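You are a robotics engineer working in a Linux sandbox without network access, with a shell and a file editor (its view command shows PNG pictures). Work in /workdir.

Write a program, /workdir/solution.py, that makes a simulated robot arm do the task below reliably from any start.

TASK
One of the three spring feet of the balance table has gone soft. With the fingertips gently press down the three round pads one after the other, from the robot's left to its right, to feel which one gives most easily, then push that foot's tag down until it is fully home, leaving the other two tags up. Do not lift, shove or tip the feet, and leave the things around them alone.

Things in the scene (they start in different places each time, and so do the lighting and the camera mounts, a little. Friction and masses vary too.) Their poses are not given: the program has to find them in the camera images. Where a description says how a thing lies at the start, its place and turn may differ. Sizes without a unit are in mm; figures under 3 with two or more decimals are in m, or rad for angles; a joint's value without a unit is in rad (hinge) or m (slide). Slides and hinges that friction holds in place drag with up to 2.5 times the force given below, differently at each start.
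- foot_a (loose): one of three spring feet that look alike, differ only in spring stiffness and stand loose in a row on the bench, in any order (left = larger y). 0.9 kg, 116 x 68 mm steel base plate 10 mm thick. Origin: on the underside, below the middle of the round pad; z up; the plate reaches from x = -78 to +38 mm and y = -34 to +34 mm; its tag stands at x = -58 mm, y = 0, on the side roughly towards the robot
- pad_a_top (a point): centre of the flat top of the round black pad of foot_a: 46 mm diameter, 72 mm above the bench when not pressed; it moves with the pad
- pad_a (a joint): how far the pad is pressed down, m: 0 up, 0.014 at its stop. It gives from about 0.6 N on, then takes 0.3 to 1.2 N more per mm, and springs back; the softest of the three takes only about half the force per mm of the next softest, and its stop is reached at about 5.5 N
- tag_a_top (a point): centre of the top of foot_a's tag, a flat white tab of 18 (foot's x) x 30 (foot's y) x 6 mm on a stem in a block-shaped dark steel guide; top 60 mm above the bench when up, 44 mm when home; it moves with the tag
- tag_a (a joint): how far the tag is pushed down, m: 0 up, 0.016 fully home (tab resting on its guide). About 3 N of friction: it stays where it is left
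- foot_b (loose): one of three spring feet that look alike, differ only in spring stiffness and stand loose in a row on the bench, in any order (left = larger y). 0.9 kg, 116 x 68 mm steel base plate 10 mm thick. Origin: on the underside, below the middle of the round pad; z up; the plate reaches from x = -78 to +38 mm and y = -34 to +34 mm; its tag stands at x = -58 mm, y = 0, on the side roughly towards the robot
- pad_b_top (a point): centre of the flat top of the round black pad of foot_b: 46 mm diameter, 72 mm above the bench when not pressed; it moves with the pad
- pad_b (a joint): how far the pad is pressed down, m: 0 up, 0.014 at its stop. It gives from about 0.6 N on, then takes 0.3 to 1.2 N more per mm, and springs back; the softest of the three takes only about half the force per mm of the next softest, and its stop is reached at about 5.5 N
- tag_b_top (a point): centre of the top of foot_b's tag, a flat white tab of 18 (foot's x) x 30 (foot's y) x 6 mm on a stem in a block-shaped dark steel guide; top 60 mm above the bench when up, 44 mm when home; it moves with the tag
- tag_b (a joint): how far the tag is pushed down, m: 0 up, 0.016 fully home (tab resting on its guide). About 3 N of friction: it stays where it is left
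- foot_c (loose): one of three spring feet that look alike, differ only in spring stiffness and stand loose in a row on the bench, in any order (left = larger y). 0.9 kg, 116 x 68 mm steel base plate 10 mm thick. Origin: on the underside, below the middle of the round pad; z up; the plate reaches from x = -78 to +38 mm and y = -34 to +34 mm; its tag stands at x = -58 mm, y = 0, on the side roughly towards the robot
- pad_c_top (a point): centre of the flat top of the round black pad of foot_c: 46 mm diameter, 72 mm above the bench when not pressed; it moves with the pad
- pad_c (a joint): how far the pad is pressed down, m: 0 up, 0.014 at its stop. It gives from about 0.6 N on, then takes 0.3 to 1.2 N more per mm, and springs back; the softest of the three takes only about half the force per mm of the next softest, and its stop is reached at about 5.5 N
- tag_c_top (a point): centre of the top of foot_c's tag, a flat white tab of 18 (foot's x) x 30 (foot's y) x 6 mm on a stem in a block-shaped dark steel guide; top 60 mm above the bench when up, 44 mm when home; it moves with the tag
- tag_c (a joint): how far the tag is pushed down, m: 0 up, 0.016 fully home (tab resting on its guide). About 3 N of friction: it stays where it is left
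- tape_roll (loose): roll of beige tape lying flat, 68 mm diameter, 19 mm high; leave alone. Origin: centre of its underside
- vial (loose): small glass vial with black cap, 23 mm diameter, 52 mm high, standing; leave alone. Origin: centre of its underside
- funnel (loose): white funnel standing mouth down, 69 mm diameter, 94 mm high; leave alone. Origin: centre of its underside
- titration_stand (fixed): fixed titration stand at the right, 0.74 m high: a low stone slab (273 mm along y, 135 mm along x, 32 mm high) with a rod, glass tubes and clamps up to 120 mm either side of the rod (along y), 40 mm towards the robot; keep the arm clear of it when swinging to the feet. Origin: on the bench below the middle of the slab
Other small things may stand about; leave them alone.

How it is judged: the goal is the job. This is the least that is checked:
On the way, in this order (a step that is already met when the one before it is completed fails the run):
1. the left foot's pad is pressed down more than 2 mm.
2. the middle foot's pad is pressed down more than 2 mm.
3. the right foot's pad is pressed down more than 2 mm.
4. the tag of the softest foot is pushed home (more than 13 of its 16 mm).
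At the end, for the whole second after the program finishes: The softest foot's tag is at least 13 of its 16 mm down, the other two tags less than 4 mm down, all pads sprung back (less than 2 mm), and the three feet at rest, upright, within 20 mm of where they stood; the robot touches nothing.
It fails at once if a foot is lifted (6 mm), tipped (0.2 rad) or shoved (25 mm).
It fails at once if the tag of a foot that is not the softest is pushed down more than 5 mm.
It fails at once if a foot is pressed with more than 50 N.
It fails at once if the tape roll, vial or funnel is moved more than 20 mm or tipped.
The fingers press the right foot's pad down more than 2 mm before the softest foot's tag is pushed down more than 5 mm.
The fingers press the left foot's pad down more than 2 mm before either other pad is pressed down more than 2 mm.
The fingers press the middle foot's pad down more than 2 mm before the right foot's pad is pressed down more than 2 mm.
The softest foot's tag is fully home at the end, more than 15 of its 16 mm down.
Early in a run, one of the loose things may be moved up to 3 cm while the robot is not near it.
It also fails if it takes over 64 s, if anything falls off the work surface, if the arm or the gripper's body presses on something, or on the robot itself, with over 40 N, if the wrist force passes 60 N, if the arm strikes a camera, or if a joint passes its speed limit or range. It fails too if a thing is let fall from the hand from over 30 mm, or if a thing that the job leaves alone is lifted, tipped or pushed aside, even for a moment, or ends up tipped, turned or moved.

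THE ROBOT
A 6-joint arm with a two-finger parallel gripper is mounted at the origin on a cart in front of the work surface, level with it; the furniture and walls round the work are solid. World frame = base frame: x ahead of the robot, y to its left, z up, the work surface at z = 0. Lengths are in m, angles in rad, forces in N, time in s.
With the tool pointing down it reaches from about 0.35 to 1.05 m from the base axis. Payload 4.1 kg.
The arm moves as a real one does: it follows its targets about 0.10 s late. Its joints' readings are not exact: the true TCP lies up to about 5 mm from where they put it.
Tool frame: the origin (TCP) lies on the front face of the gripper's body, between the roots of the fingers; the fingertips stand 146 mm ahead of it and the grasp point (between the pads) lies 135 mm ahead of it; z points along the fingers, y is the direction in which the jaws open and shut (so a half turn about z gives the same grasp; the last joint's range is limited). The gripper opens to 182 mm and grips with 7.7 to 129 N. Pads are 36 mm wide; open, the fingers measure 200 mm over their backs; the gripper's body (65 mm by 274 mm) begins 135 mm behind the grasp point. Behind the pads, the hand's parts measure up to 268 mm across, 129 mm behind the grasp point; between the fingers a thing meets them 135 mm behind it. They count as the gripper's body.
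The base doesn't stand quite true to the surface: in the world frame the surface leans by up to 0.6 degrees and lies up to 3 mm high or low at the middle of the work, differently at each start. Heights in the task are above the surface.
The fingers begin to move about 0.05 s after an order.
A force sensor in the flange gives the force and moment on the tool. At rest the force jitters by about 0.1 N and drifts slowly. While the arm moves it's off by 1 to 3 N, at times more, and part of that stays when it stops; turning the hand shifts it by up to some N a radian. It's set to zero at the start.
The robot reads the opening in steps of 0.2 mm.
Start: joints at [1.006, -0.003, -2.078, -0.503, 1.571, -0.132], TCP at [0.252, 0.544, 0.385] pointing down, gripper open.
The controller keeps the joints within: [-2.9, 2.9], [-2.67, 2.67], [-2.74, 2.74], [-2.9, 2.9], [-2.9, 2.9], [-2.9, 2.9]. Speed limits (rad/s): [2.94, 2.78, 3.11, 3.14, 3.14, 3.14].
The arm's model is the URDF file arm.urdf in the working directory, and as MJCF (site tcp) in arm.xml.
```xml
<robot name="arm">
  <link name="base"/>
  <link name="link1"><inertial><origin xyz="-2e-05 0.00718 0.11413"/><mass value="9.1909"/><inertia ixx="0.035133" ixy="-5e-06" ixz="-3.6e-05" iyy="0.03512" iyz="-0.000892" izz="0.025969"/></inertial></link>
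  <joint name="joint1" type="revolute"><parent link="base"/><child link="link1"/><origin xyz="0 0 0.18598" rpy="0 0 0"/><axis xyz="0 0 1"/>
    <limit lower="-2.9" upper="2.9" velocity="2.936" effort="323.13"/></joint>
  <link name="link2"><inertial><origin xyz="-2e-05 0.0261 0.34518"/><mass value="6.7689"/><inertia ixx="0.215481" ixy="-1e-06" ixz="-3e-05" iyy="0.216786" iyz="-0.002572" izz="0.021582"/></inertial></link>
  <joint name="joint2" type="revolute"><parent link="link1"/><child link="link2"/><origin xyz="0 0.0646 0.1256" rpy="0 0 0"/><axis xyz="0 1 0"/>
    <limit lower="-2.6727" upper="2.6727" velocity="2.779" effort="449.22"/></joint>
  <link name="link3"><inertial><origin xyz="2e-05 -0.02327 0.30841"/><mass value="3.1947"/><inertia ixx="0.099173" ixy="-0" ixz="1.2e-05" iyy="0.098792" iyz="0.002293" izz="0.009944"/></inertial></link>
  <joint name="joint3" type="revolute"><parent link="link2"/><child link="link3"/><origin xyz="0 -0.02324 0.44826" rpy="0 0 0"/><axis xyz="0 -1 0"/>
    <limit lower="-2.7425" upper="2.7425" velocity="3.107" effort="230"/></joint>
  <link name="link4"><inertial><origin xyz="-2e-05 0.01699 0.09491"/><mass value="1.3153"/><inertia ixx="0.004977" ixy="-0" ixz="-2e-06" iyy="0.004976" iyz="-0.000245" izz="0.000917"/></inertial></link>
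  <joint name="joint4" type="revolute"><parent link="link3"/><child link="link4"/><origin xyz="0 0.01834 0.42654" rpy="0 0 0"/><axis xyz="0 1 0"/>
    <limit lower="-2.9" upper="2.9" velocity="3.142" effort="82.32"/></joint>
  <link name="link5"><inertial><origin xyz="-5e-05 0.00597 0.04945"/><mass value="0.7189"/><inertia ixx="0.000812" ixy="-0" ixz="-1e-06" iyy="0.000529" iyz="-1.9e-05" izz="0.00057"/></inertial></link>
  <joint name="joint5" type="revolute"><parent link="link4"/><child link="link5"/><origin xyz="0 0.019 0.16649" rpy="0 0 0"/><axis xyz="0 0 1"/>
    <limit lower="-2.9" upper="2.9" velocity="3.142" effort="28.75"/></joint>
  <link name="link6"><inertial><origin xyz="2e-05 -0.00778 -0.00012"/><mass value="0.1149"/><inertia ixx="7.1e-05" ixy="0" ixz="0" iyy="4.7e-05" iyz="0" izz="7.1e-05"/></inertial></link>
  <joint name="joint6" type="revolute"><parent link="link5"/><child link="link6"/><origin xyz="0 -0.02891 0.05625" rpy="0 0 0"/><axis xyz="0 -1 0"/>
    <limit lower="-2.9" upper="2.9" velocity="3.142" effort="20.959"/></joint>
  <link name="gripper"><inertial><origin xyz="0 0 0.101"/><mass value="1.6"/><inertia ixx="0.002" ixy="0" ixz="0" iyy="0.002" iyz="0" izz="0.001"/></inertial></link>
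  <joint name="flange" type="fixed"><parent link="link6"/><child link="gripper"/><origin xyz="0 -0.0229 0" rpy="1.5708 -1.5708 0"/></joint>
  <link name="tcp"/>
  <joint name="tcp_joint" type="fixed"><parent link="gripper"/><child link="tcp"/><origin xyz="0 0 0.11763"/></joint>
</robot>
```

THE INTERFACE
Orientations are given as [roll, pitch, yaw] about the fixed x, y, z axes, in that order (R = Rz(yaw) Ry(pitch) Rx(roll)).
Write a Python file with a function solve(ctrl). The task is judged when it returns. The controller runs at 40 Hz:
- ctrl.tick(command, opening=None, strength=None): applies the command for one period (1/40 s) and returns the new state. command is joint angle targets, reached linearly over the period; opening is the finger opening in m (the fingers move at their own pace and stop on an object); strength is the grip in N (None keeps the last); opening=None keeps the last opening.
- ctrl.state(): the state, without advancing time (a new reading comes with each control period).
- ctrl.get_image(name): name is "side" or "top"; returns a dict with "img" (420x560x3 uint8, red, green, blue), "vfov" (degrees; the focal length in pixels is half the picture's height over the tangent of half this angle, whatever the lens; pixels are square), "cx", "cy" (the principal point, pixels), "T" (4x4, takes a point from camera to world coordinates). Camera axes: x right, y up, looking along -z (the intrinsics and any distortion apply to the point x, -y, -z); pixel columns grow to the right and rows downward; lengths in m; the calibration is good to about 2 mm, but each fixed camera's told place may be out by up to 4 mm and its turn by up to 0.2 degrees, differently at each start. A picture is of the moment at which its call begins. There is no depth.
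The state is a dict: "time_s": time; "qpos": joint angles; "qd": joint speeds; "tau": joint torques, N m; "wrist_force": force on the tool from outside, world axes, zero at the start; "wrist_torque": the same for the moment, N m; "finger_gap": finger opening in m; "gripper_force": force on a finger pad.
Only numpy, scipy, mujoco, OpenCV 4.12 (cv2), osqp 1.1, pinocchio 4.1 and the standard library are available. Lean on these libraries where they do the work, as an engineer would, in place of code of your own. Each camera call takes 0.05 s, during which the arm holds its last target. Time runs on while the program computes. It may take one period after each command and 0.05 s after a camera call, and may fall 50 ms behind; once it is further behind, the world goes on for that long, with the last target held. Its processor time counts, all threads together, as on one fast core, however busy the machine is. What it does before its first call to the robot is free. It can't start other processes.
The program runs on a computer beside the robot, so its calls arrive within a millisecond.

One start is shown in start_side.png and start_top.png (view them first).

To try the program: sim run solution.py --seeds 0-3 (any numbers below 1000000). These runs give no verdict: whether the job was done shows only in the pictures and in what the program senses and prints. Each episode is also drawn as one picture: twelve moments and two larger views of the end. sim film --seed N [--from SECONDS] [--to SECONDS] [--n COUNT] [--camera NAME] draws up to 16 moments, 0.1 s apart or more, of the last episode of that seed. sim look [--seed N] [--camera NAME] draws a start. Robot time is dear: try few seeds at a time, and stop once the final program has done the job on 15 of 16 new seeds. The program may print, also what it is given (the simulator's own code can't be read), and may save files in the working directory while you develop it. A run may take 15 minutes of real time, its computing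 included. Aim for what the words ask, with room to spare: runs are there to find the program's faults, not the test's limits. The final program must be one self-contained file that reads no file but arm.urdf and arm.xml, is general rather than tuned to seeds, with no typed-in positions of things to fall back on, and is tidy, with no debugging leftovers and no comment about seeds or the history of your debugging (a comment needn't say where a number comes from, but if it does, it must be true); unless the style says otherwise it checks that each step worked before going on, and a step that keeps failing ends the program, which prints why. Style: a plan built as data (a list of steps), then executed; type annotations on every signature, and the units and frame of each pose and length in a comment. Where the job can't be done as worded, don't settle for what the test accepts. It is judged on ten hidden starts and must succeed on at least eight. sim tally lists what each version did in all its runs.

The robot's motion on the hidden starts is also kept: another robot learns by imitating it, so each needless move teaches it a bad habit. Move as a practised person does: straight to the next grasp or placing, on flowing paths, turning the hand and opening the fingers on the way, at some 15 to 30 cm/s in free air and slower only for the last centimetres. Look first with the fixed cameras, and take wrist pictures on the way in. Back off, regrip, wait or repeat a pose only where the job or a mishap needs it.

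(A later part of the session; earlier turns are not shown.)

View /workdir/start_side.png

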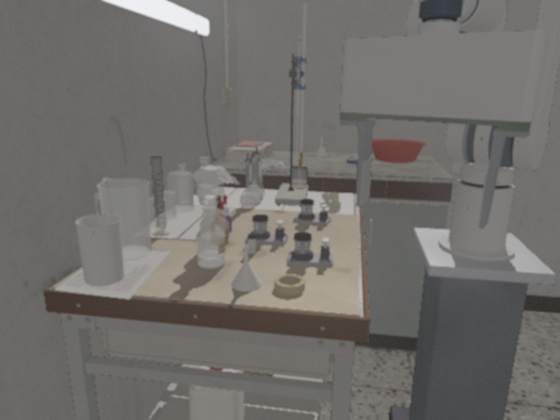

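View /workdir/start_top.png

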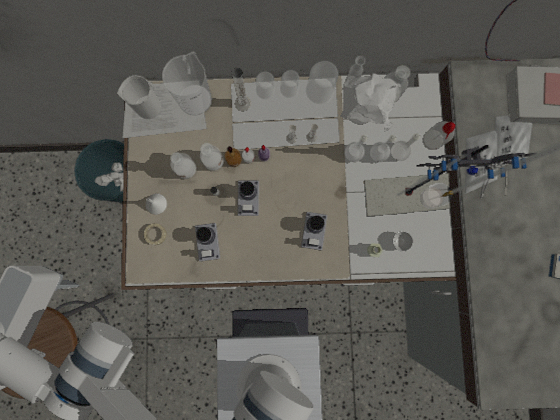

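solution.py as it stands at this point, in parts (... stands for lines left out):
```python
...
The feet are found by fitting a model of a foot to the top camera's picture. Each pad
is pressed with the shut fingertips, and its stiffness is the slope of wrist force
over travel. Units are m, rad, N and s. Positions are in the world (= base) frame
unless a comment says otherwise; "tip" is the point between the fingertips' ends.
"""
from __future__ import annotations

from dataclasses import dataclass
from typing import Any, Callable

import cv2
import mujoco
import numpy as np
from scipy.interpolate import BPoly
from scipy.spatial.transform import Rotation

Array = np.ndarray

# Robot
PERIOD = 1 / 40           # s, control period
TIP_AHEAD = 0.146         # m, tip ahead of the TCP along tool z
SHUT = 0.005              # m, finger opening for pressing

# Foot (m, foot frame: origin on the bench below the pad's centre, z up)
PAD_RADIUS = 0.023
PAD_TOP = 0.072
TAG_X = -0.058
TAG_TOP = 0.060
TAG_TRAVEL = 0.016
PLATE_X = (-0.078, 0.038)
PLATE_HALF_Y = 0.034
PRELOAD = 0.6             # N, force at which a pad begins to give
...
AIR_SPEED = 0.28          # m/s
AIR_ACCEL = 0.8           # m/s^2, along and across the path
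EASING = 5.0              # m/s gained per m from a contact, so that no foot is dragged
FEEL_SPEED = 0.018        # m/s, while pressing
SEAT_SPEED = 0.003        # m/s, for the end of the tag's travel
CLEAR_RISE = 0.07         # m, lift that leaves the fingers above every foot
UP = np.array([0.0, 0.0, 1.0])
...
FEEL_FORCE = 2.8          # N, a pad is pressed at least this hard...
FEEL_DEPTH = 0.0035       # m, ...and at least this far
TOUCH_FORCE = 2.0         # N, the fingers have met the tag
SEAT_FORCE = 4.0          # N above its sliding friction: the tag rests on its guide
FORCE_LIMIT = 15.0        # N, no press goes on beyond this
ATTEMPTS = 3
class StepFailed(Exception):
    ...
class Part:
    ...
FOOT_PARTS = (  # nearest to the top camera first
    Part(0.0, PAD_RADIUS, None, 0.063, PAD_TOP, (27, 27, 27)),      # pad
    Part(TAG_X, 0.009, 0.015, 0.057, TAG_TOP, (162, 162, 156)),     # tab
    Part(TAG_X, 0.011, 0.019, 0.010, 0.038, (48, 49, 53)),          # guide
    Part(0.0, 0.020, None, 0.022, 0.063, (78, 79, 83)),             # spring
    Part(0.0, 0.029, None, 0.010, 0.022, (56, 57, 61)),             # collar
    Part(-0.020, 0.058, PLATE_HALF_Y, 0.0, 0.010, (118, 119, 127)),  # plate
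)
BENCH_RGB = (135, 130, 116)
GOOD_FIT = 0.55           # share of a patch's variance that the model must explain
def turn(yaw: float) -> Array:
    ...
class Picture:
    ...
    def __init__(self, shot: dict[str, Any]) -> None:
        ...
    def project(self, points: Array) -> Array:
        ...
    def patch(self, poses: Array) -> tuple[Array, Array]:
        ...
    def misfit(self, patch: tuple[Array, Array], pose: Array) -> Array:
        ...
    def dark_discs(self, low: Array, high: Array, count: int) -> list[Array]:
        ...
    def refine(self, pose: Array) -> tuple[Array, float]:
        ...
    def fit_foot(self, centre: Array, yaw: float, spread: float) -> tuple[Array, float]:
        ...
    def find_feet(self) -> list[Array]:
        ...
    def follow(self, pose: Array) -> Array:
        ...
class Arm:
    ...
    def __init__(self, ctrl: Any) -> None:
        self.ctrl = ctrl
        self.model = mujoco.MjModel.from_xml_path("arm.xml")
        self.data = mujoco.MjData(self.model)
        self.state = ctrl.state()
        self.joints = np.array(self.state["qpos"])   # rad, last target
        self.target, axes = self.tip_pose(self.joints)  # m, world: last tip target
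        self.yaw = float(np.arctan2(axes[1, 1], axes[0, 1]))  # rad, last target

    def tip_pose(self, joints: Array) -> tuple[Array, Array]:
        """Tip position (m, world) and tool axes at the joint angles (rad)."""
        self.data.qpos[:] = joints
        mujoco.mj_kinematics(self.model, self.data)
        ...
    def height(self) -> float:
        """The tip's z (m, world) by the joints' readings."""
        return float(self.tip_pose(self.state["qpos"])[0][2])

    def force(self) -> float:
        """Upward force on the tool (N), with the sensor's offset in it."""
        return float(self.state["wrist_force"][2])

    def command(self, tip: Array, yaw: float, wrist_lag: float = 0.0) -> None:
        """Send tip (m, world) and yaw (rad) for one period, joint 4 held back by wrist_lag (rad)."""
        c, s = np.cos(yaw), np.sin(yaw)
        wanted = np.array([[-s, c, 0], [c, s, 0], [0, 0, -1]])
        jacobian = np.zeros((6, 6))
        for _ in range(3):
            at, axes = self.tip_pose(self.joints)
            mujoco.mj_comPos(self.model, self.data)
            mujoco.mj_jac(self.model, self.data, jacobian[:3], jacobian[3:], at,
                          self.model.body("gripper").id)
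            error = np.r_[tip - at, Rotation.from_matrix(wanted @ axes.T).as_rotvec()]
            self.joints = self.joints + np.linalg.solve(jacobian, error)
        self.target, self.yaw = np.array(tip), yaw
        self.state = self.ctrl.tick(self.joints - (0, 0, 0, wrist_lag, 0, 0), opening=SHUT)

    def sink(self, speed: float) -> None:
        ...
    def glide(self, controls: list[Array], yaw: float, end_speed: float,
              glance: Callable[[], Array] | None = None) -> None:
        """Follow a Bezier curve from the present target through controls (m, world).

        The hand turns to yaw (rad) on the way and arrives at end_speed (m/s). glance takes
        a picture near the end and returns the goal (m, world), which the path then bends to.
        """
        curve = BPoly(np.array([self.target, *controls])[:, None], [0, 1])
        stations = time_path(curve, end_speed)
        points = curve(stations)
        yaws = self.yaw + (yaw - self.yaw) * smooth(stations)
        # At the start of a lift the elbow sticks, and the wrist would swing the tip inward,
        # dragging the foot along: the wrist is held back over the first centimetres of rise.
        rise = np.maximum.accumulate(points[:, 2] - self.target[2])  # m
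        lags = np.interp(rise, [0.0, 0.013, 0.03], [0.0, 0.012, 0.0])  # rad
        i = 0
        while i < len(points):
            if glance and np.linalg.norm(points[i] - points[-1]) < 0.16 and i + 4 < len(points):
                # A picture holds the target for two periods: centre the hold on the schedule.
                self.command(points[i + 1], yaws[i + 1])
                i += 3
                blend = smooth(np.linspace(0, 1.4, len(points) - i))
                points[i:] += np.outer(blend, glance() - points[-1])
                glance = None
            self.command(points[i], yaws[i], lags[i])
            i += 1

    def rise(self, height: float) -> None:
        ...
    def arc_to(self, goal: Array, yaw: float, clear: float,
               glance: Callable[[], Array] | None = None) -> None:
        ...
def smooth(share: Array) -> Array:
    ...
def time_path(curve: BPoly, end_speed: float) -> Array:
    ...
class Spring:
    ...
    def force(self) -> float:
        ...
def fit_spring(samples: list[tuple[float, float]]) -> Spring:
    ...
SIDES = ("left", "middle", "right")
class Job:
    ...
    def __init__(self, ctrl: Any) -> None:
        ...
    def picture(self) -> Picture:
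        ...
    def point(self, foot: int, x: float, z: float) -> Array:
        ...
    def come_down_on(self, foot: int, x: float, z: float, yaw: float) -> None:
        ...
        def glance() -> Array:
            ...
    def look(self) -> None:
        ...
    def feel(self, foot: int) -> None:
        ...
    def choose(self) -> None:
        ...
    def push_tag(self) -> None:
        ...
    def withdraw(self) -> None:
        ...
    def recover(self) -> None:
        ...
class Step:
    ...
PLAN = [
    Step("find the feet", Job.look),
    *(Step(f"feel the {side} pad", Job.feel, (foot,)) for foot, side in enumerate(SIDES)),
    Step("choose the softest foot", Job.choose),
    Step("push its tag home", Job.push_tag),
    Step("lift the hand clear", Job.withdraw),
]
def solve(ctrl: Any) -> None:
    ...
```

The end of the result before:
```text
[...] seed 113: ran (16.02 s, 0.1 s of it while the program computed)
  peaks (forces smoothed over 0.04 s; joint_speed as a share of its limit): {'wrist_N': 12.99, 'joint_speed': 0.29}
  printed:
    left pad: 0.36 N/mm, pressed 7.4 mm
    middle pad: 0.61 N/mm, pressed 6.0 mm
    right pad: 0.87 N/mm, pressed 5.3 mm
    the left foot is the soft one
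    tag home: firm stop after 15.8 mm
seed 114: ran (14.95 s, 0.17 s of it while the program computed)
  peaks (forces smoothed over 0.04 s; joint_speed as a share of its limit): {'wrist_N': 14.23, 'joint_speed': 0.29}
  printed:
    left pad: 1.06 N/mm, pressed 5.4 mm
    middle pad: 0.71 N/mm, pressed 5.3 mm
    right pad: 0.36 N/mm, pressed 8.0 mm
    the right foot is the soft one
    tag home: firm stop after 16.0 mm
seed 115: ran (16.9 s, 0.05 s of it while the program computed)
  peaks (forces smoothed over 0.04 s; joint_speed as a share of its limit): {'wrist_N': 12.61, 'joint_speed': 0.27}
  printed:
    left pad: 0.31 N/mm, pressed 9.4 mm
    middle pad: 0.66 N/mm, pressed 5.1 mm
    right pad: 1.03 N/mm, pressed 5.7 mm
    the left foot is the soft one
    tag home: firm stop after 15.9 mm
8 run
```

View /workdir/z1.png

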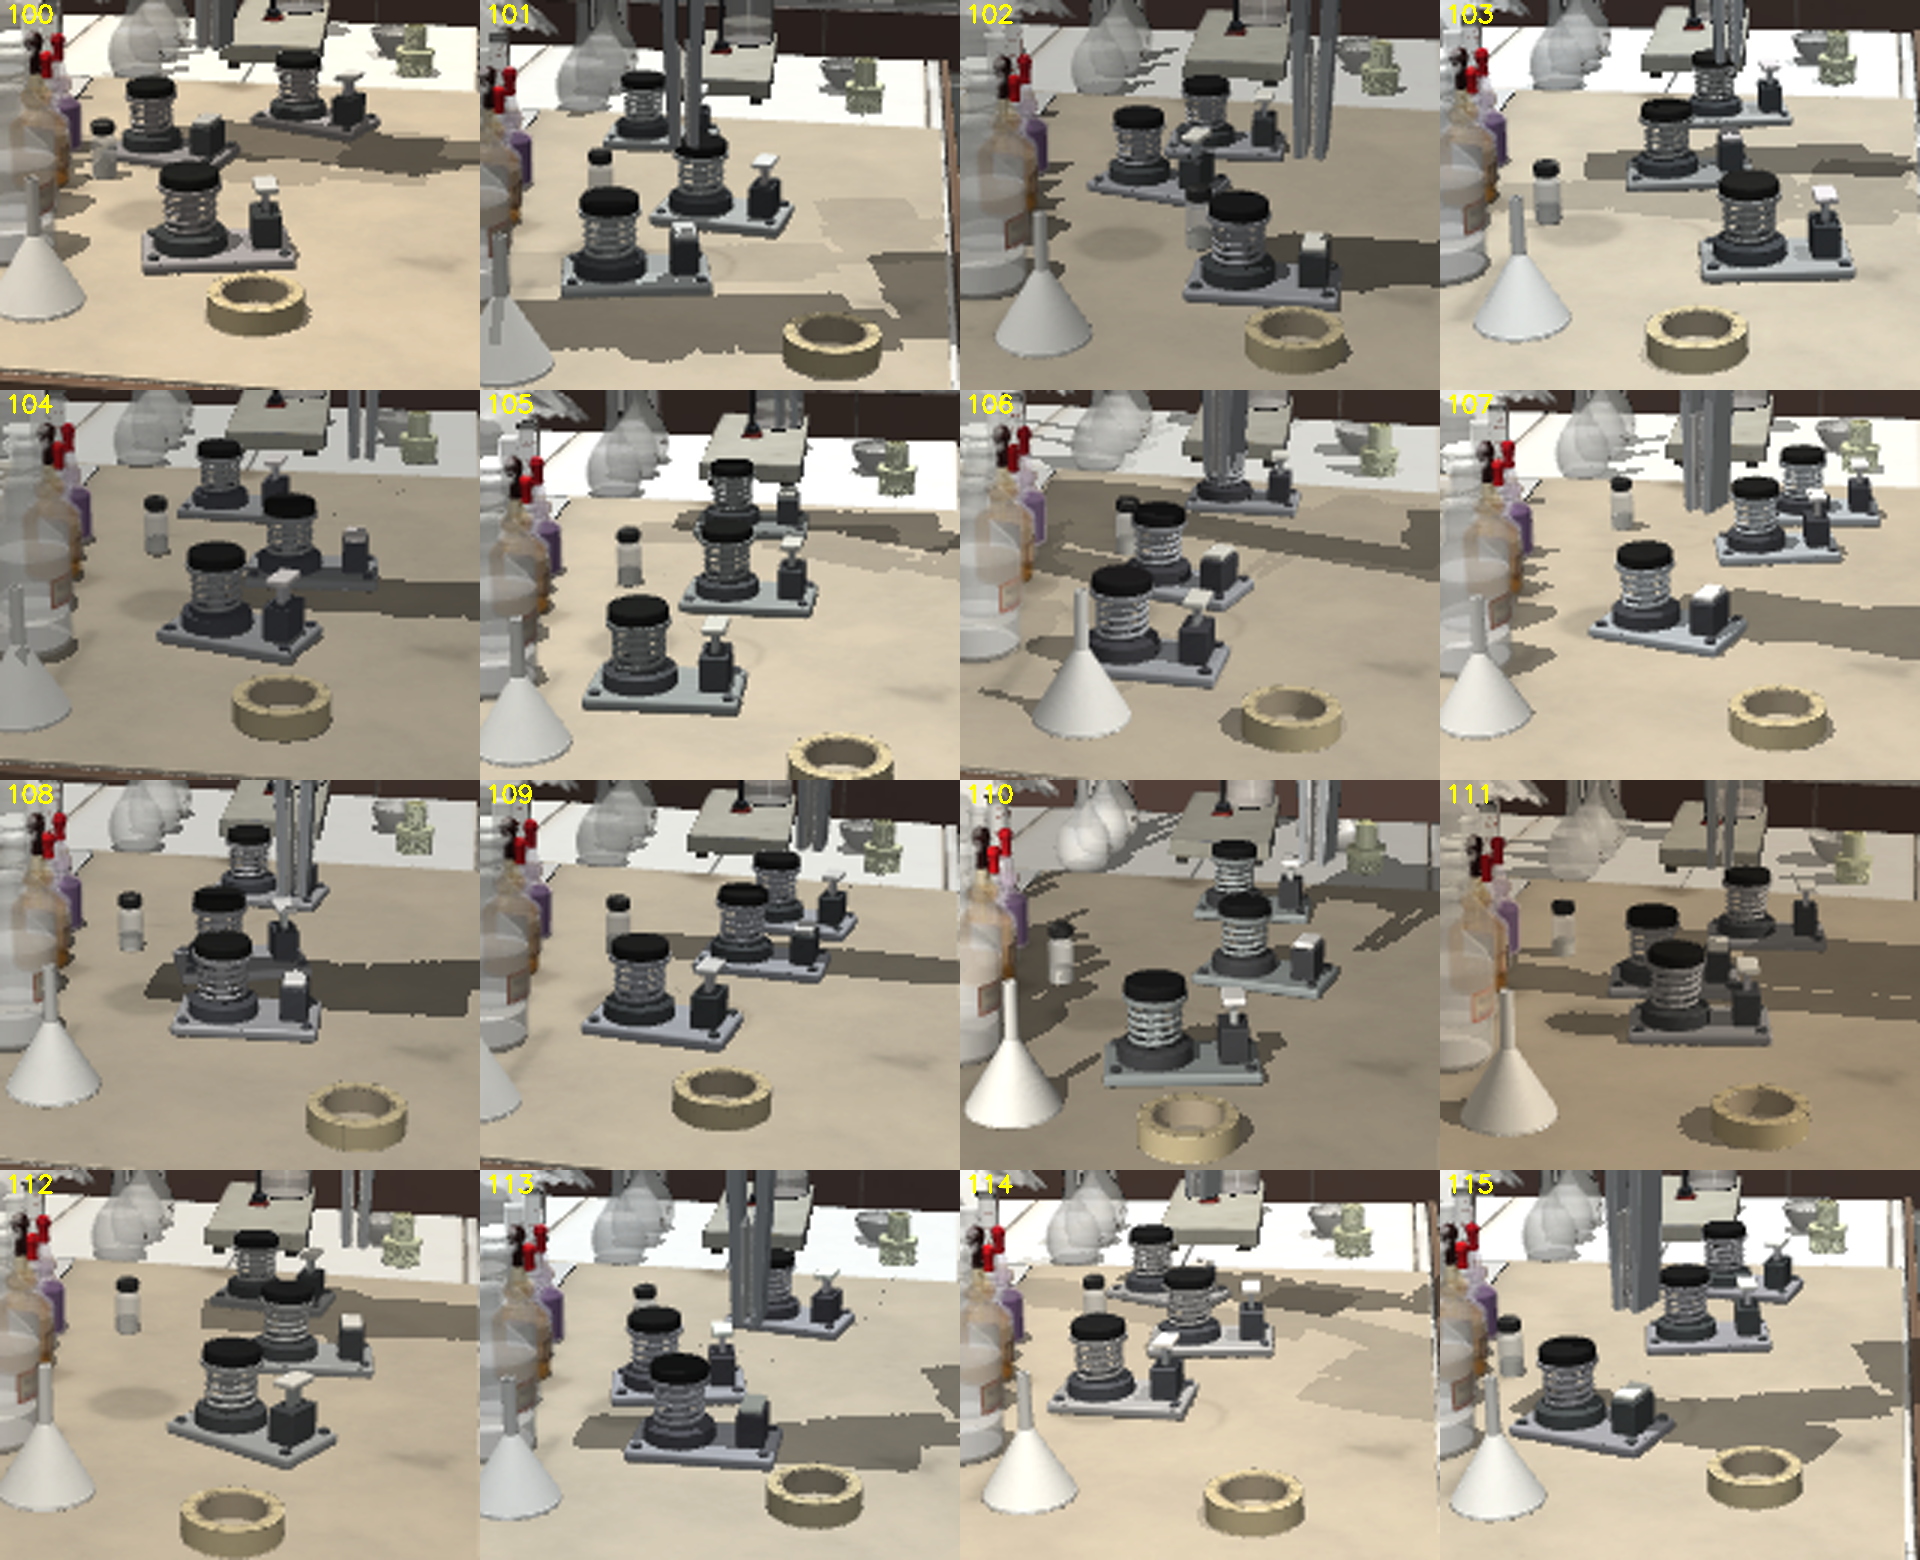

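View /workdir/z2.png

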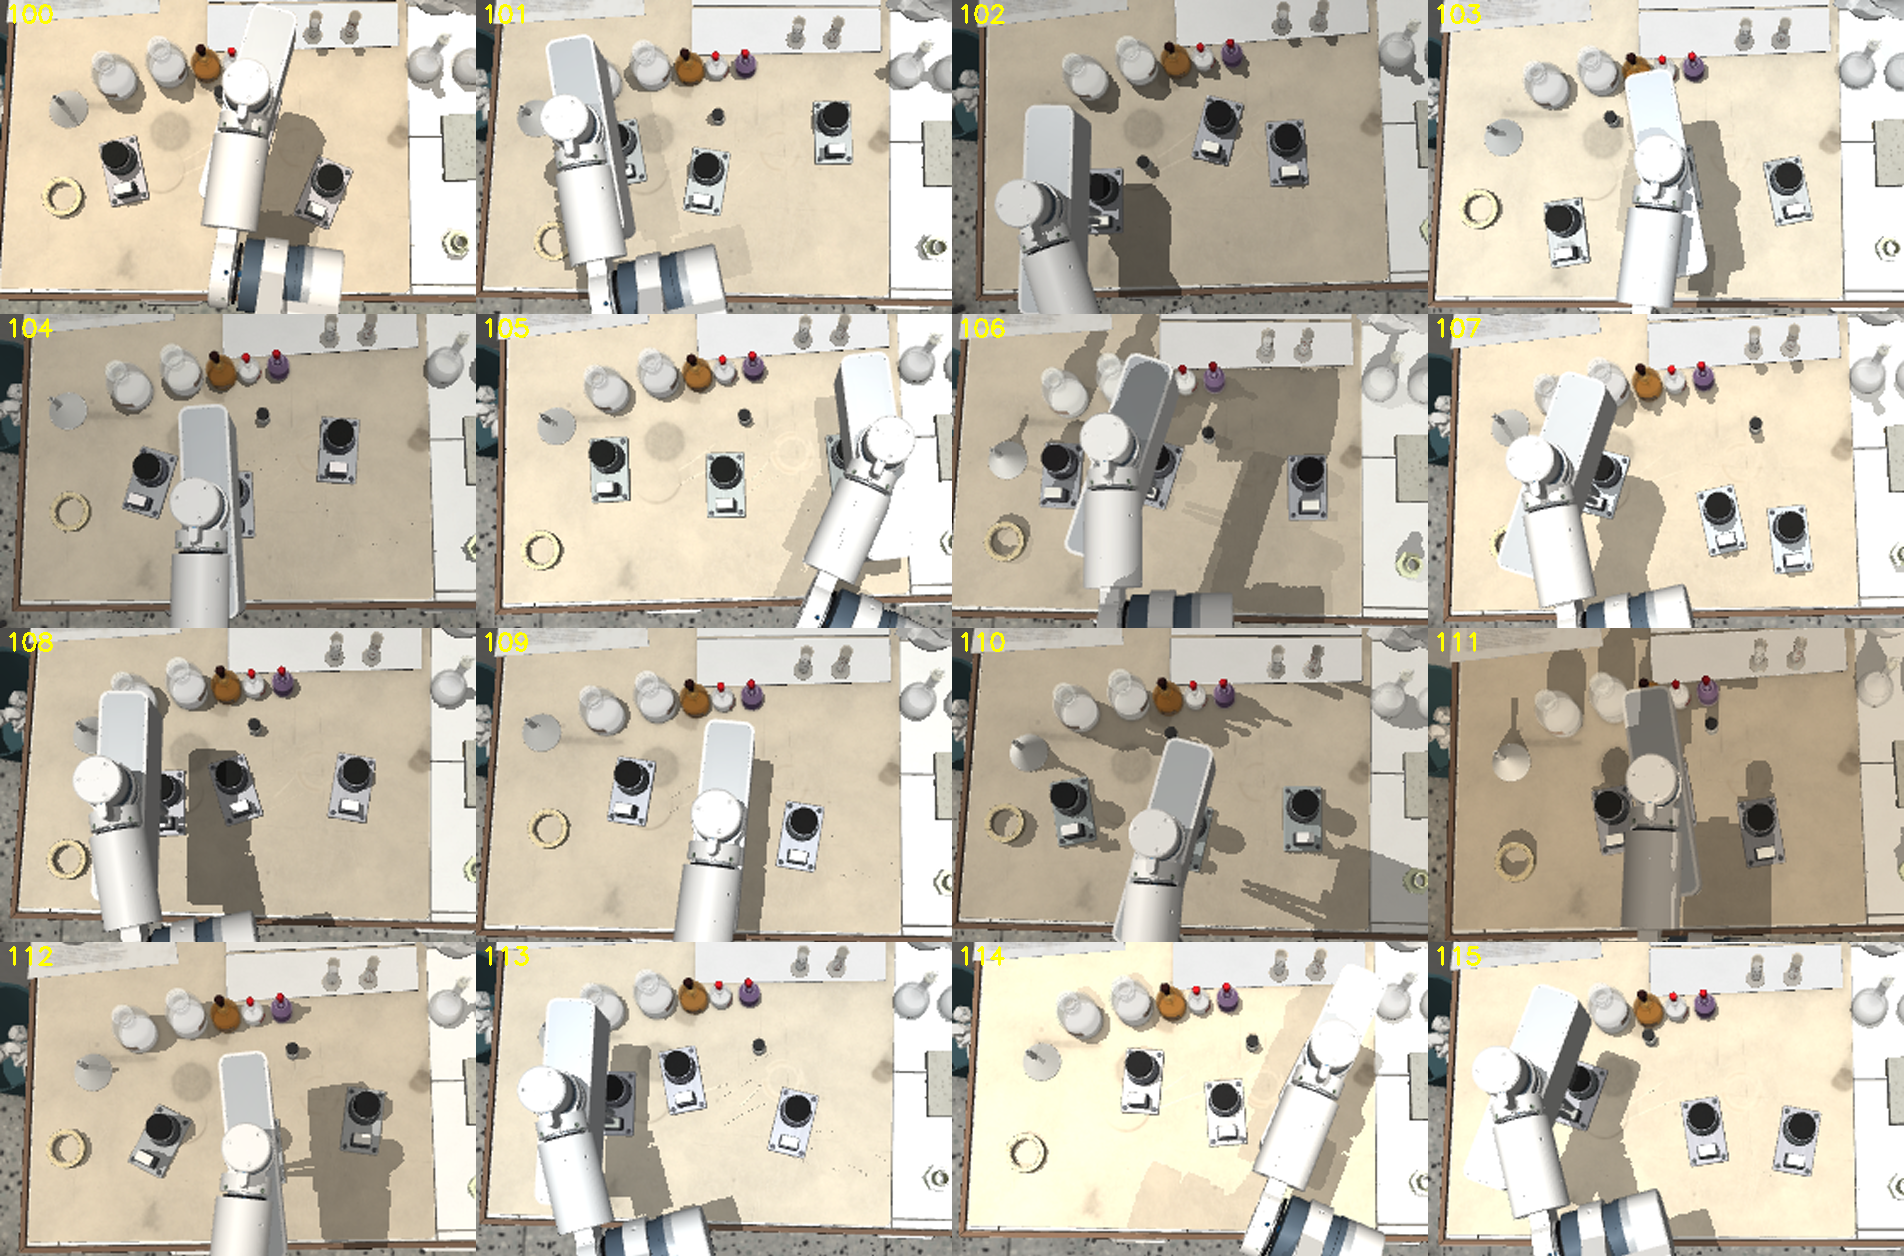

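```bash
cd /workdir; sim tally; rm -rf cap.py watch.py probe.py dev.py fa.py fb.py v.py v2.py v3.py vision.py t.py t2.py t3.py j.py plot.py stats.py harness.txt out.txt z?.png data __pycache__; ls
```

```text
version 1, cap.py: 12 runs, on seeds 0-11; peak wrist force 0 N, highest fall 0 mm, largest shift of a thing to be left alone 0 mm
version 2, watch.py: 8 runs, on seeds 12-19; peak wrist force 0 N, highest fall 0 mm, largest shift of a thing to be left alone 0 mm
version 3, probe.py: 2 runs, on seeds 0-1; peak wrist force 10 N, highest fall 0 mm, largest shift of a thing to be left alone 5 mm
version 4, dev.py: 2 runs, on seeds 0-1; peak wrist force 19 N, highest fall 0 mm, largest shift of a thing to be left alone 2 mm
version 5, dev.py: 4 runs, on seeds 2-5; peak wrist force 16 N, highest fall 0 mm, largest shift of a thing to be left alone 5 mm
version 6, dev.py: 3 runs, on seeds 2-4; peak wrist force 15 N, highest fall 0 mm, largest shift of a thing to be left alone 2 mm
version 7, fa.py: 1 runs, on seeds 6; peak wrist force 16 N, highest fall 0 mm, largest shift of a thing to be left alone 1 mm
version 8, fb.py: 1 runs, on seeds 7; peak wrist force 15 N, highest fall 0 mm, largest shift of a thing to be left alone 2 mm
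version 9, solution.py as it stands: 16 runs, on seeds 100-115; peak wrist force 21 N, highest fall 0 mm, largest shift of a thing to be left alone 6 mm
arm.urdf
arm.xml
pics
solution.py
start_side.png
start_top.png
```

```bash
cd /workdir; sim film --seed 112 --from 0 --to 20 --n 2 --camera top; sim film --seed 112 --from 0 --to 20 --n 2 --camera side;  sim look --seed 112 --camera top; ls -t pics | head -3; python -c "
import cv2,glob,os
for f in sorted(glob.glob('pics/*'),key=os.path.getmtime)[-3:]: print(f,cv2.imread(f).shape)"
```

```text
picture: /workdir/pics/part_0_112.png
picture: /workdir/pics/part_1_112.png
picture: /workdir/pics/look_1.png
look_1.png
part_1_112.png
part_0_112.png
pics/part_0_112.png (450, 1200, 3)
pics/part_1_112.png (450, 1200, 3)
pics/look_1.png (420, 560, 3)
```

```bash
cd /workdir; cat > /tmp/d.py <<'E'
import cv2,subprocess,numpy as np
for cam,box,z,out in(('top',(150,310,130,410),1.7,'/tmp/z1.png'),('side',(195,325,220,380),3,'/tmp/z2.png')):
    L=[]
    for s in range(100,116):
        p=subprocess.run(f'sim film --seed {s} --from 0 --to 20 --n 2 --camera {cam}',shell=True,capture_output=True,text=True).stdout.split()[-1]
        im=cv2.imread(p);a,b=[cv2.cvtColor(x[box[0]:box[1],box[2]:box[3]],cv2.COLOR_BGR2GRAY) for x in(im[:,:600],im[:,600:])]
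        x=cv2.resize(np.dstack([b,b,a]),None,fx=z,fy=z,interpolation=cv2.INTER_CUBIC);cv2.putText(x,str(s),(5,22),0,.8,(0,255,255),2);L.append(x)
    cv2.imwrite(out,np.vstack([np.hstack(L[i:i+4]) for i in range(0,16,4)]))
E
python /tmp/d.py
```

View /tmp/z1.png

View /tmp/z2.png

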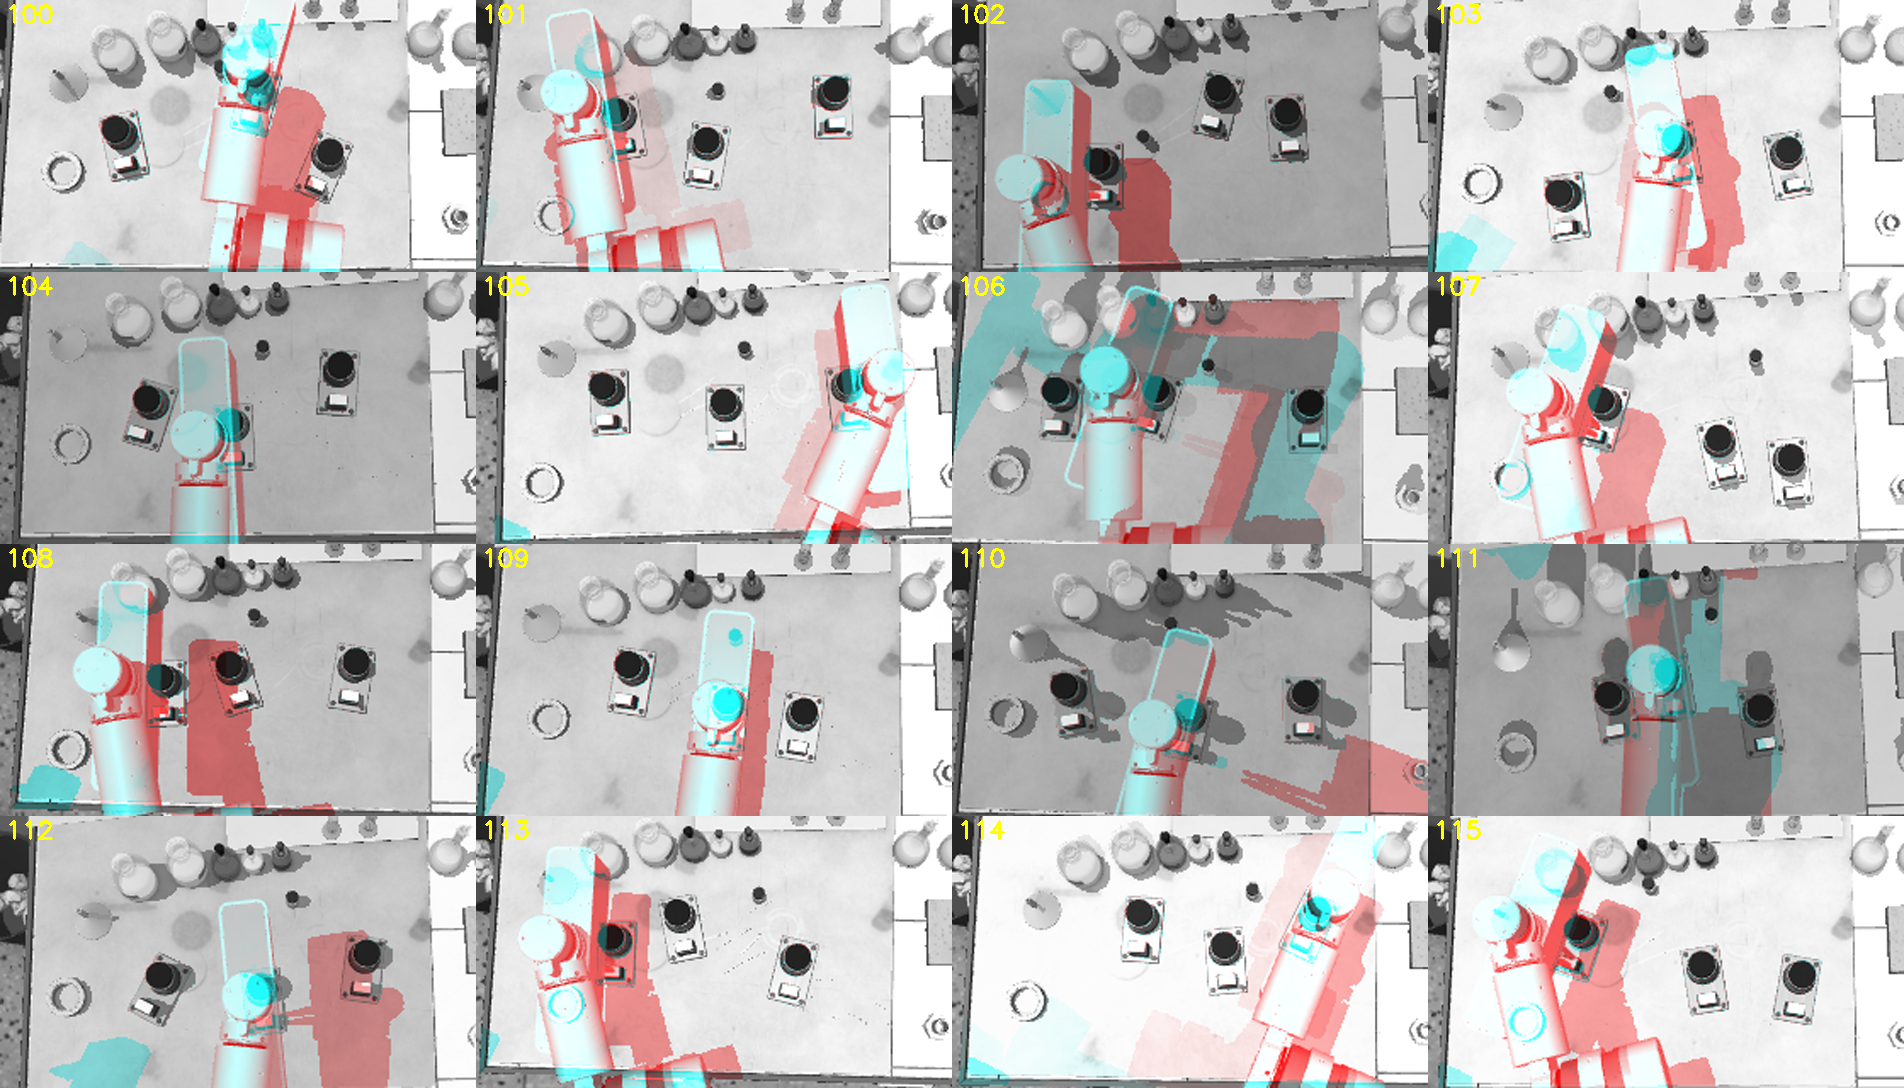

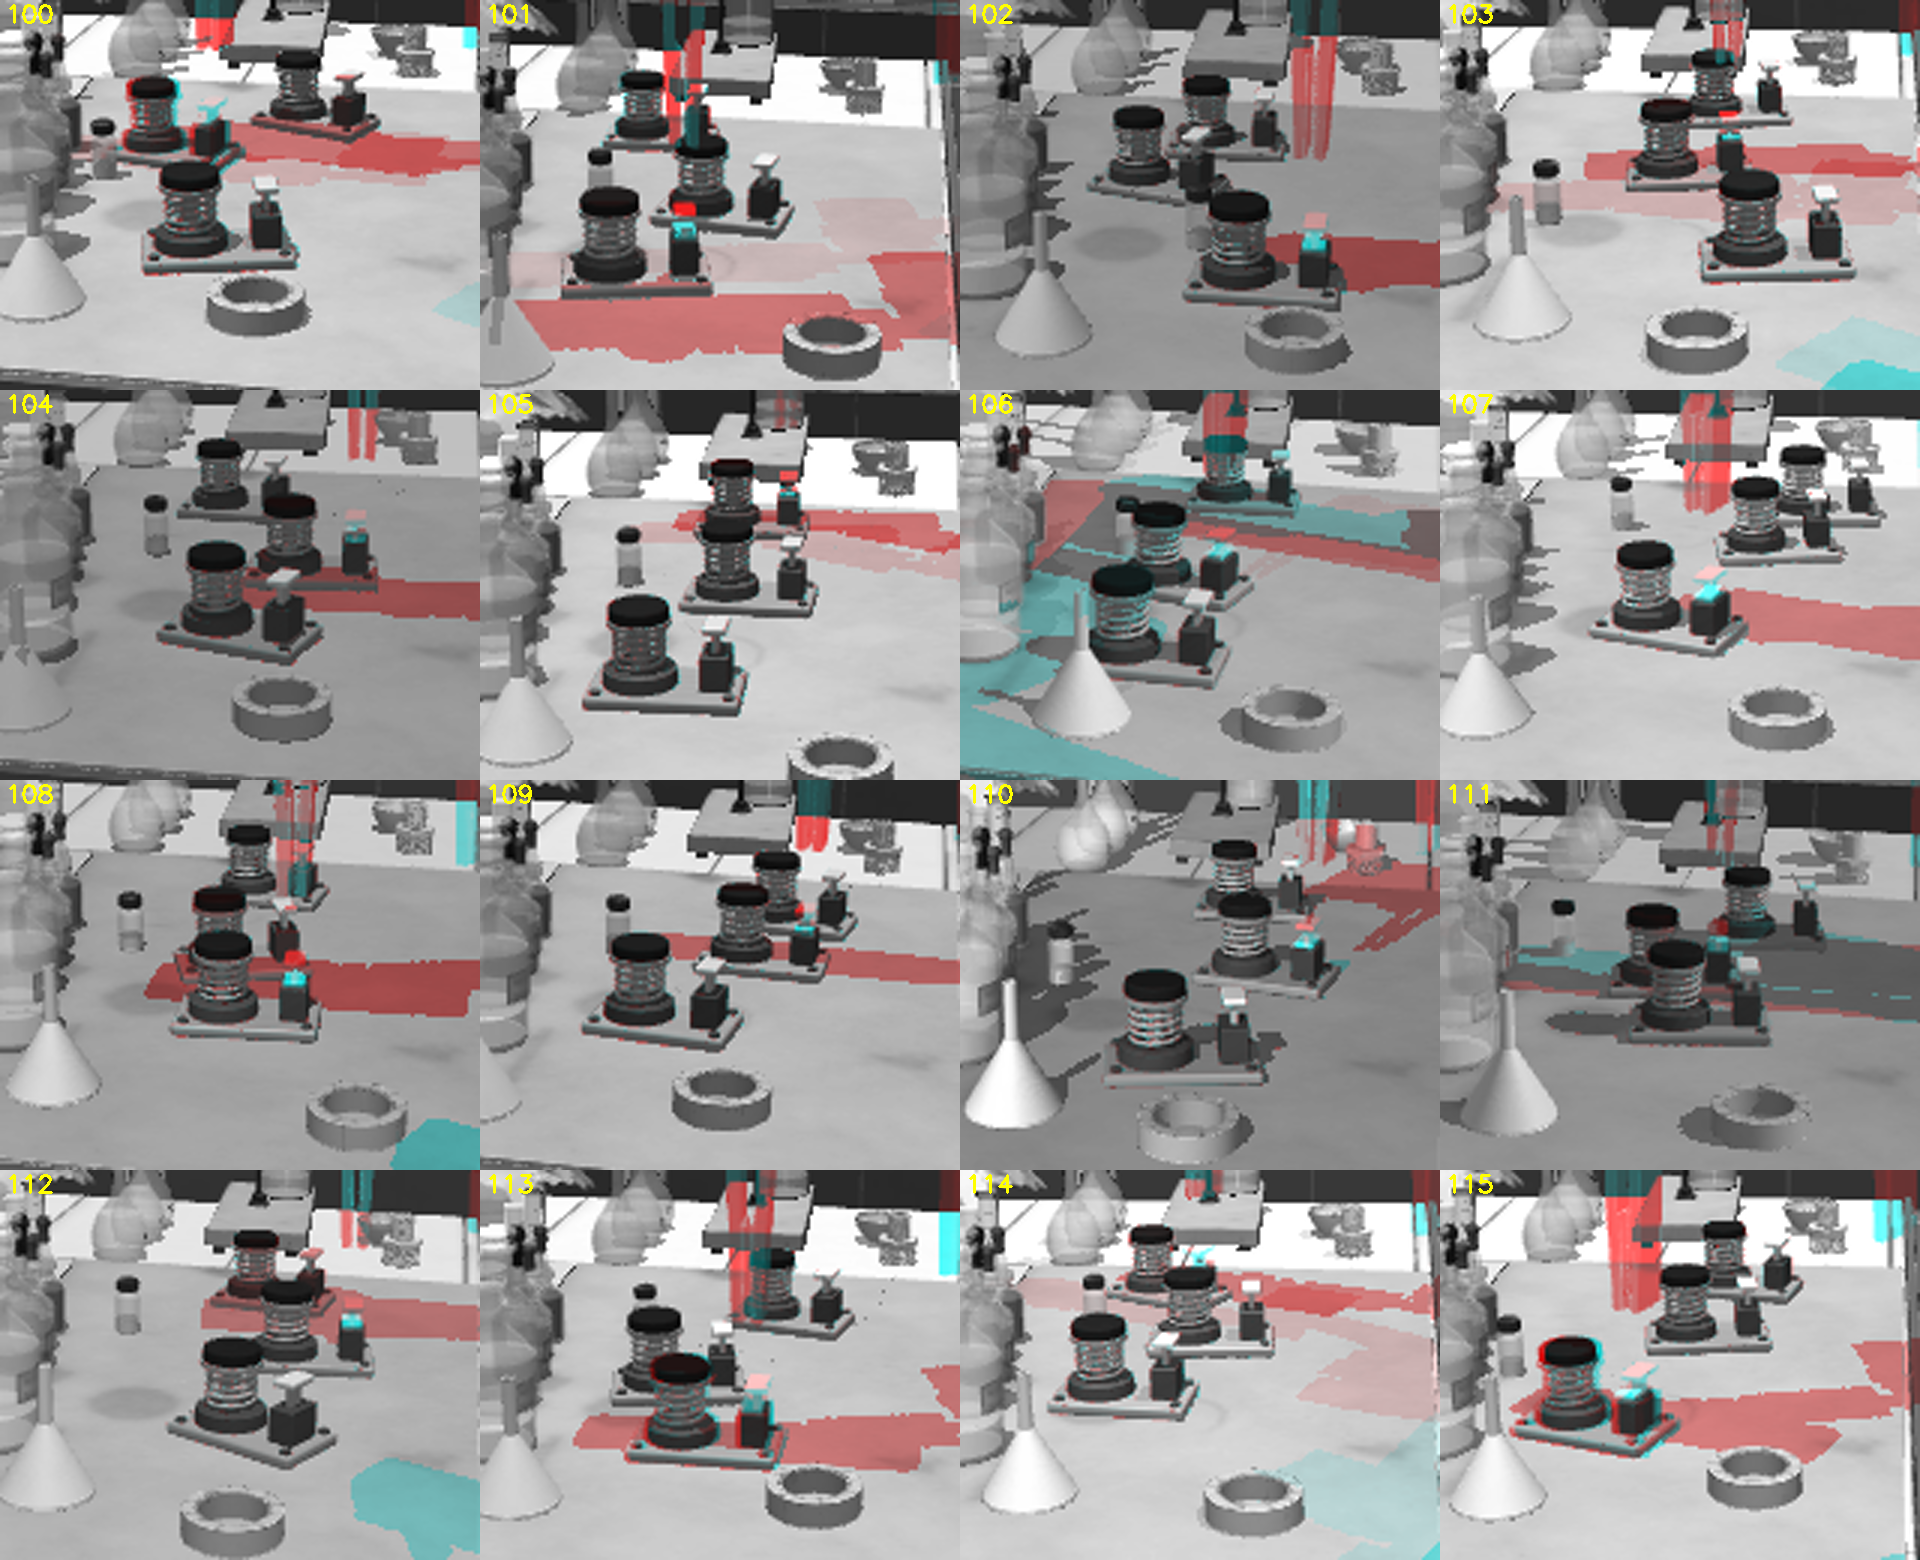

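```bash
cd /workdir; cp solution.py /tmp/solution_v9.py; python - <<'E'
s=open('solution.py').read()
s=s.replace("from dataclasses import dataclass\n","from collections import deque\nfrom dataclasses import dataclass\n")
s=s.replace("TIP_AHEAD = 0.146 ","LAG_TICKS = 4             # periods by which the arm follows its targets\nTIP_AHEAD = 0.146 ")
s=s.replace('''  # rad, last target

    def tip_pose''','''  # rad, last target
        self.wrist_lag = 0.0                         # rad, by which joint 4 is held back
        self.elbow_targets = deque([self.joints[2]], maxlen=LAG_TICKS + 1)  # rad
        self.elbow_errors = deque([0.0, 0.0], maxlen=2)  # rad, in the last two periods
        self.jacobian = np.zeros((6, 6))             # of the tip, at the last target

    def tip_pose''')
a=s.index("    def command");b=s.index("    def glide")
s=s[:a]+'''    def command(self, tip: Array, yaw: float, wrist_lag: float) -> None:
        """Send tip (m, world) and yaw (rad) for a period, joint 4 held back by wrist_lag (rad)."""
        c, s = np.cos(yaw), np.sin(yaw)
        wanted = np.array([[-s, c, 0], [c, s, 0], [0, 0, -1]])
        for _ in range(3):
            at, axes = self.tip_pose(self.joints)
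            mujoco.mj_comPos(self.model, self.data)
            mujoco.mj_jac(self.model, self.data, self.jacobian[:3], self.jacobian[3:], at,
                          self.model.body("gripper").id)
            error = np.r_[tip - at, Rotation.from_matrix(wanted @ axes.T).as_rotvec()]
            self.joints = self.joints + np.linalg.solve(self.jacobian, error)
        self.target, self.yaw, self.wrist_lag = np.array(tip), yaw, wrist_lag
        self.state = self.ctrl.tick(self.joints - (0, 0, 0, wrist_lag, 0, 0), opening=SHUT)
        self.elbow_targets.append(self.joints[2])
        self.elbow_errors.append(self.state["qpos"][2] - self.elbow_targets[0])

    def sink(self, speed: float) -> None:
        """Move straight down at speed (m/s) for one period.

        The elbow may stick at this pace; the wrist makes up for it, so that the tip keeps
        its line and does not slide the foot along.
        """
        elbow_lever, wrist_lever = self.target[:2] @ self.jacobian[:2, 2:4]
        make_up = (self.elbow_errors[1] - self.elbow_errors[0]) * elbow_lever / wrist_lever  # rad
        self.command(self.target - UP * speed * PERIOD, self.yaw, self.wrist_lag + make_up)

'''+s[b:]
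s=s.replace("  # rad\n        i = 0\n","  # rad\n        lags += self.wrist_lag * (1 - smooth(stations))\n        i = 0\n")
s=s.replace("self.command(points[i + 1], yaws[i + 1])","self.command(points[i + 1], yaws[i + 1], lags[i + 1])")
open('solution.py','w').write(s)
open('dev.py','w').write(s+'''
_s=Arm.sink;_g=Arm.glide;TR=[]
def _sink(a,v):
    _s(a,v);TR.append(np.r_[(a.tip_pose(a.state['qpos'])[0]-a.target)[:2]*1000,a.height()*1000,a.force(),a.wrist_lag*1000,a.elbow_errors[1]*1000])
def _glide(a,*k):
    if TR:
        T=np.array(TR)[::6];np.set_printoptions(precision=1,suppress=True,linewidth=200)
        for n,c in zip(('dx','dy','z','F','wl','e3'),T.T): print('   ',n,c)
        TR.clear()
    _g(a,*k)
Arm.sink=_sink;Arm.glide=_glide
''')
E
sim run dev.py --seeds 100; sim run dev.py --seeds 115; sim tally | tail -2
```

```text
seed 100: ran (14.56 s, 0.11 s of it while the program computed)
  peaks (forces smoothed over 0.04 s; joint_speed as a share of its limit): {'wrist_N': 18.56, 'joint_speed': 0.29}
  printed:
    left pad: 0.97 N/mm, pressed 5.2 mm
        dx [1.2 1.  0.8 0.6 0.6 0.6 0.6 0.6 0.6]
        dy [-1.2 -1.2 -1.3 -1.3 -1.3 -1.3 -1.3 -1.3 -1.1]
        z [88.6 84.8 81.5 78.4 75.5 72.7 70.  67.4 64.8]
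        F [0.5 0.8 0.5 0.8 0.1 0.5 0.4 2.8 5. ]
        wl [-0.2 -0.4 -0.3 -0.1 -0.  -0.  -0.  -0.  -0. ]
        e3 [ 0.1  0.1  0.1 -0.  -0.  -0.1 -0.1 -0.  -0. ]
    middle pad: 0.30 N/mm, pressed 9.3 mm
        dx [-0.1  0.6  0.7  0.6 -0.8 -1.1 -0.7 -0.3]
        dy [0.9 0.6 0.2 0.  0.1 0.2 0.1 0. ]
        z [78.1 75.9 73.3 70.3 66.6 63.6 61.2 59. ]
        F [0.5 1.2 1.  0.7 1.8 3.  3.5 4.1]
        wl [-0.8 -4.2 -7.  -9.7 -8.9 -3.7 -0.9 -0.6]
        e3 [0.5 2.  3.3 4.6 3.5 1.3 0.1 0.1]
    right pad: 0.62 N/mm, pressed 5.8 mm
    the middle foot is the soft one
        dx [0.3 0.4 0.7 0.7 0.8 0.8]
        dy [-0.1 -0.1 -0.2 -0.2 -0.3 -0.3]
        z [78.2 75.  72.8 70.  67.3 64.6]
        F [0.2 0.2 1.2 0.9 2.7 4.1]
        wl [0.2 1.  1.6 2.3 2.6 2.9]
        e3 [ 1.   0.7  0.4  0.1 -0.  -0.1]
    tag home: firm stop after 16.1 mm
        dx [-1.5 -0.9 -0.9 -0.9 -0.9 -0.9 -0.9 -1.  -1. ]
        dy [-2.1 -0.8 -0.2 -0.1 -0.1 -0.1 -0.1 -0.1 -0.1]
        z [61.4 58.7 55.9 53.1 50.3 47.5 44.7 42.1 40.6]
        F [0.3 0.4 6.9 6.6 6.7 6.8 6.4 6.6 6.6]
        wl [ -0.8  -4.   -6.5  -9.  -11.4 -13.6 -15.8 -17.8 -19. ]
        e3 [-2.  -0.6  0.6  1.7  2.8  3.8  4.8  5.7  6.1]
seed 100 drawn, picture: /workdir/pics/film_50_100.png
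1 run
seed 115: ran (15.35 s, 0.05 s of it while the program computed)
  peaks (forces smoothed over 0.04 s; joint_speed as a share of its limit): {'wrist_N': 17.98, 'joint_speed': 0.27}
  printed:
    left pad: 0.30 N/mm, pressed 9.1 mm
        dx [ 0.9  0.8  0.5  0.3  0.3  0.3  0.3  0.3  0.2  0.  -0.1]
        dy [-1.4 -1.4 -1.5 -1.5 -1.5 -1.5 -1.5 -1.5 -0.8 -0.1 -0. ]
        z [88.4 84.7 81.3 78.2 75.3 72.6 69.8 67.1 64.6 62.  59.2]
        F [0.1 0.  0.  1.  0.2 0.4 0.4 0.4 1.9 2.5 3.4]
        wl [-0.2 -1.  -1.1 -0.9 -0.8 -0.8 -0.8 -0.8 -0.9 -1.3 -1.4]
        e3 [-0.3  0.1  0.1 -0.  -0.  -0.1 -0.1 -0.1  0.   0.2  0.2]
    middle pad: 0.64 N/mm, pressed 5.4 mm
        dx [-0.3  0.2  0.5  0.4  0.5  0.5]
        dy [ 1.3  0.7  0.2  0.  -0.  -0. ]
        z [76.4 73.7 71.5 68.7 66.  63.4]
        F [0.3 0.2 0.8 0.3 2.4 4.4]
        wl [0.2 0.6 0.8 1.4 1.6 1.7]
        e3 [ 0.6  0.5  0.3  0.1 -0.1 -0. ]
    right pad: 1.13 N/mm, pressed 5.5 mm
    the left foot is the soft one
        dx [-0.2  0.5  0.6  0.5 -1.  -0.9]
        dy [ 0.3 -0.1 -0.2 -0.1  0.6  0.6]
        z [77.8 75.5 72.9 69.9 66.1 63.5]
        F [0.1 0.2 0.4 1.  3.9 6.5]
        wl [ -1.   -5.4  -8.9 -12.3  -8.1  -4.2]
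        e3 [0.3 2.2 3.8 5.2 2.9 1.2]
    tag home: firm stop after 15.8 mm
        dx [-0.9 -0.8 -0.9 -0.9 -0.9 -0.9 -0.9 -1.  -1. ]
        dy [-2.5 -1.1 -0.5 -0.5 -0.5 -0.5 -0.5 -0.5 -0.5]
        z [59.9 57.4 54.7 52.  49.2 46.4 43.6 41.  39.4]
        F [-0.1  1.   7.2  7.9  8.1  7.6  7.   7.   7.4]
        wl [ -0.8  -4.3  -6.9  -9.3 -11.6 -13.9 -16.  -17.9 -19.2]
        e3 [-2.4 -0.9  0.3  1.4  2.5  3.5  4.4  5.3  5.8]
seed 115 drawn, picture: /workdir/pics/film_51_115.png
1 run
version 10, dev.py: 2 runs, on seeds 100,115; peak wrist force 19 N, highest fall 0 mm, largest shift of a thing to be left alone 2 mm
The program as it stands hasn't run.
```

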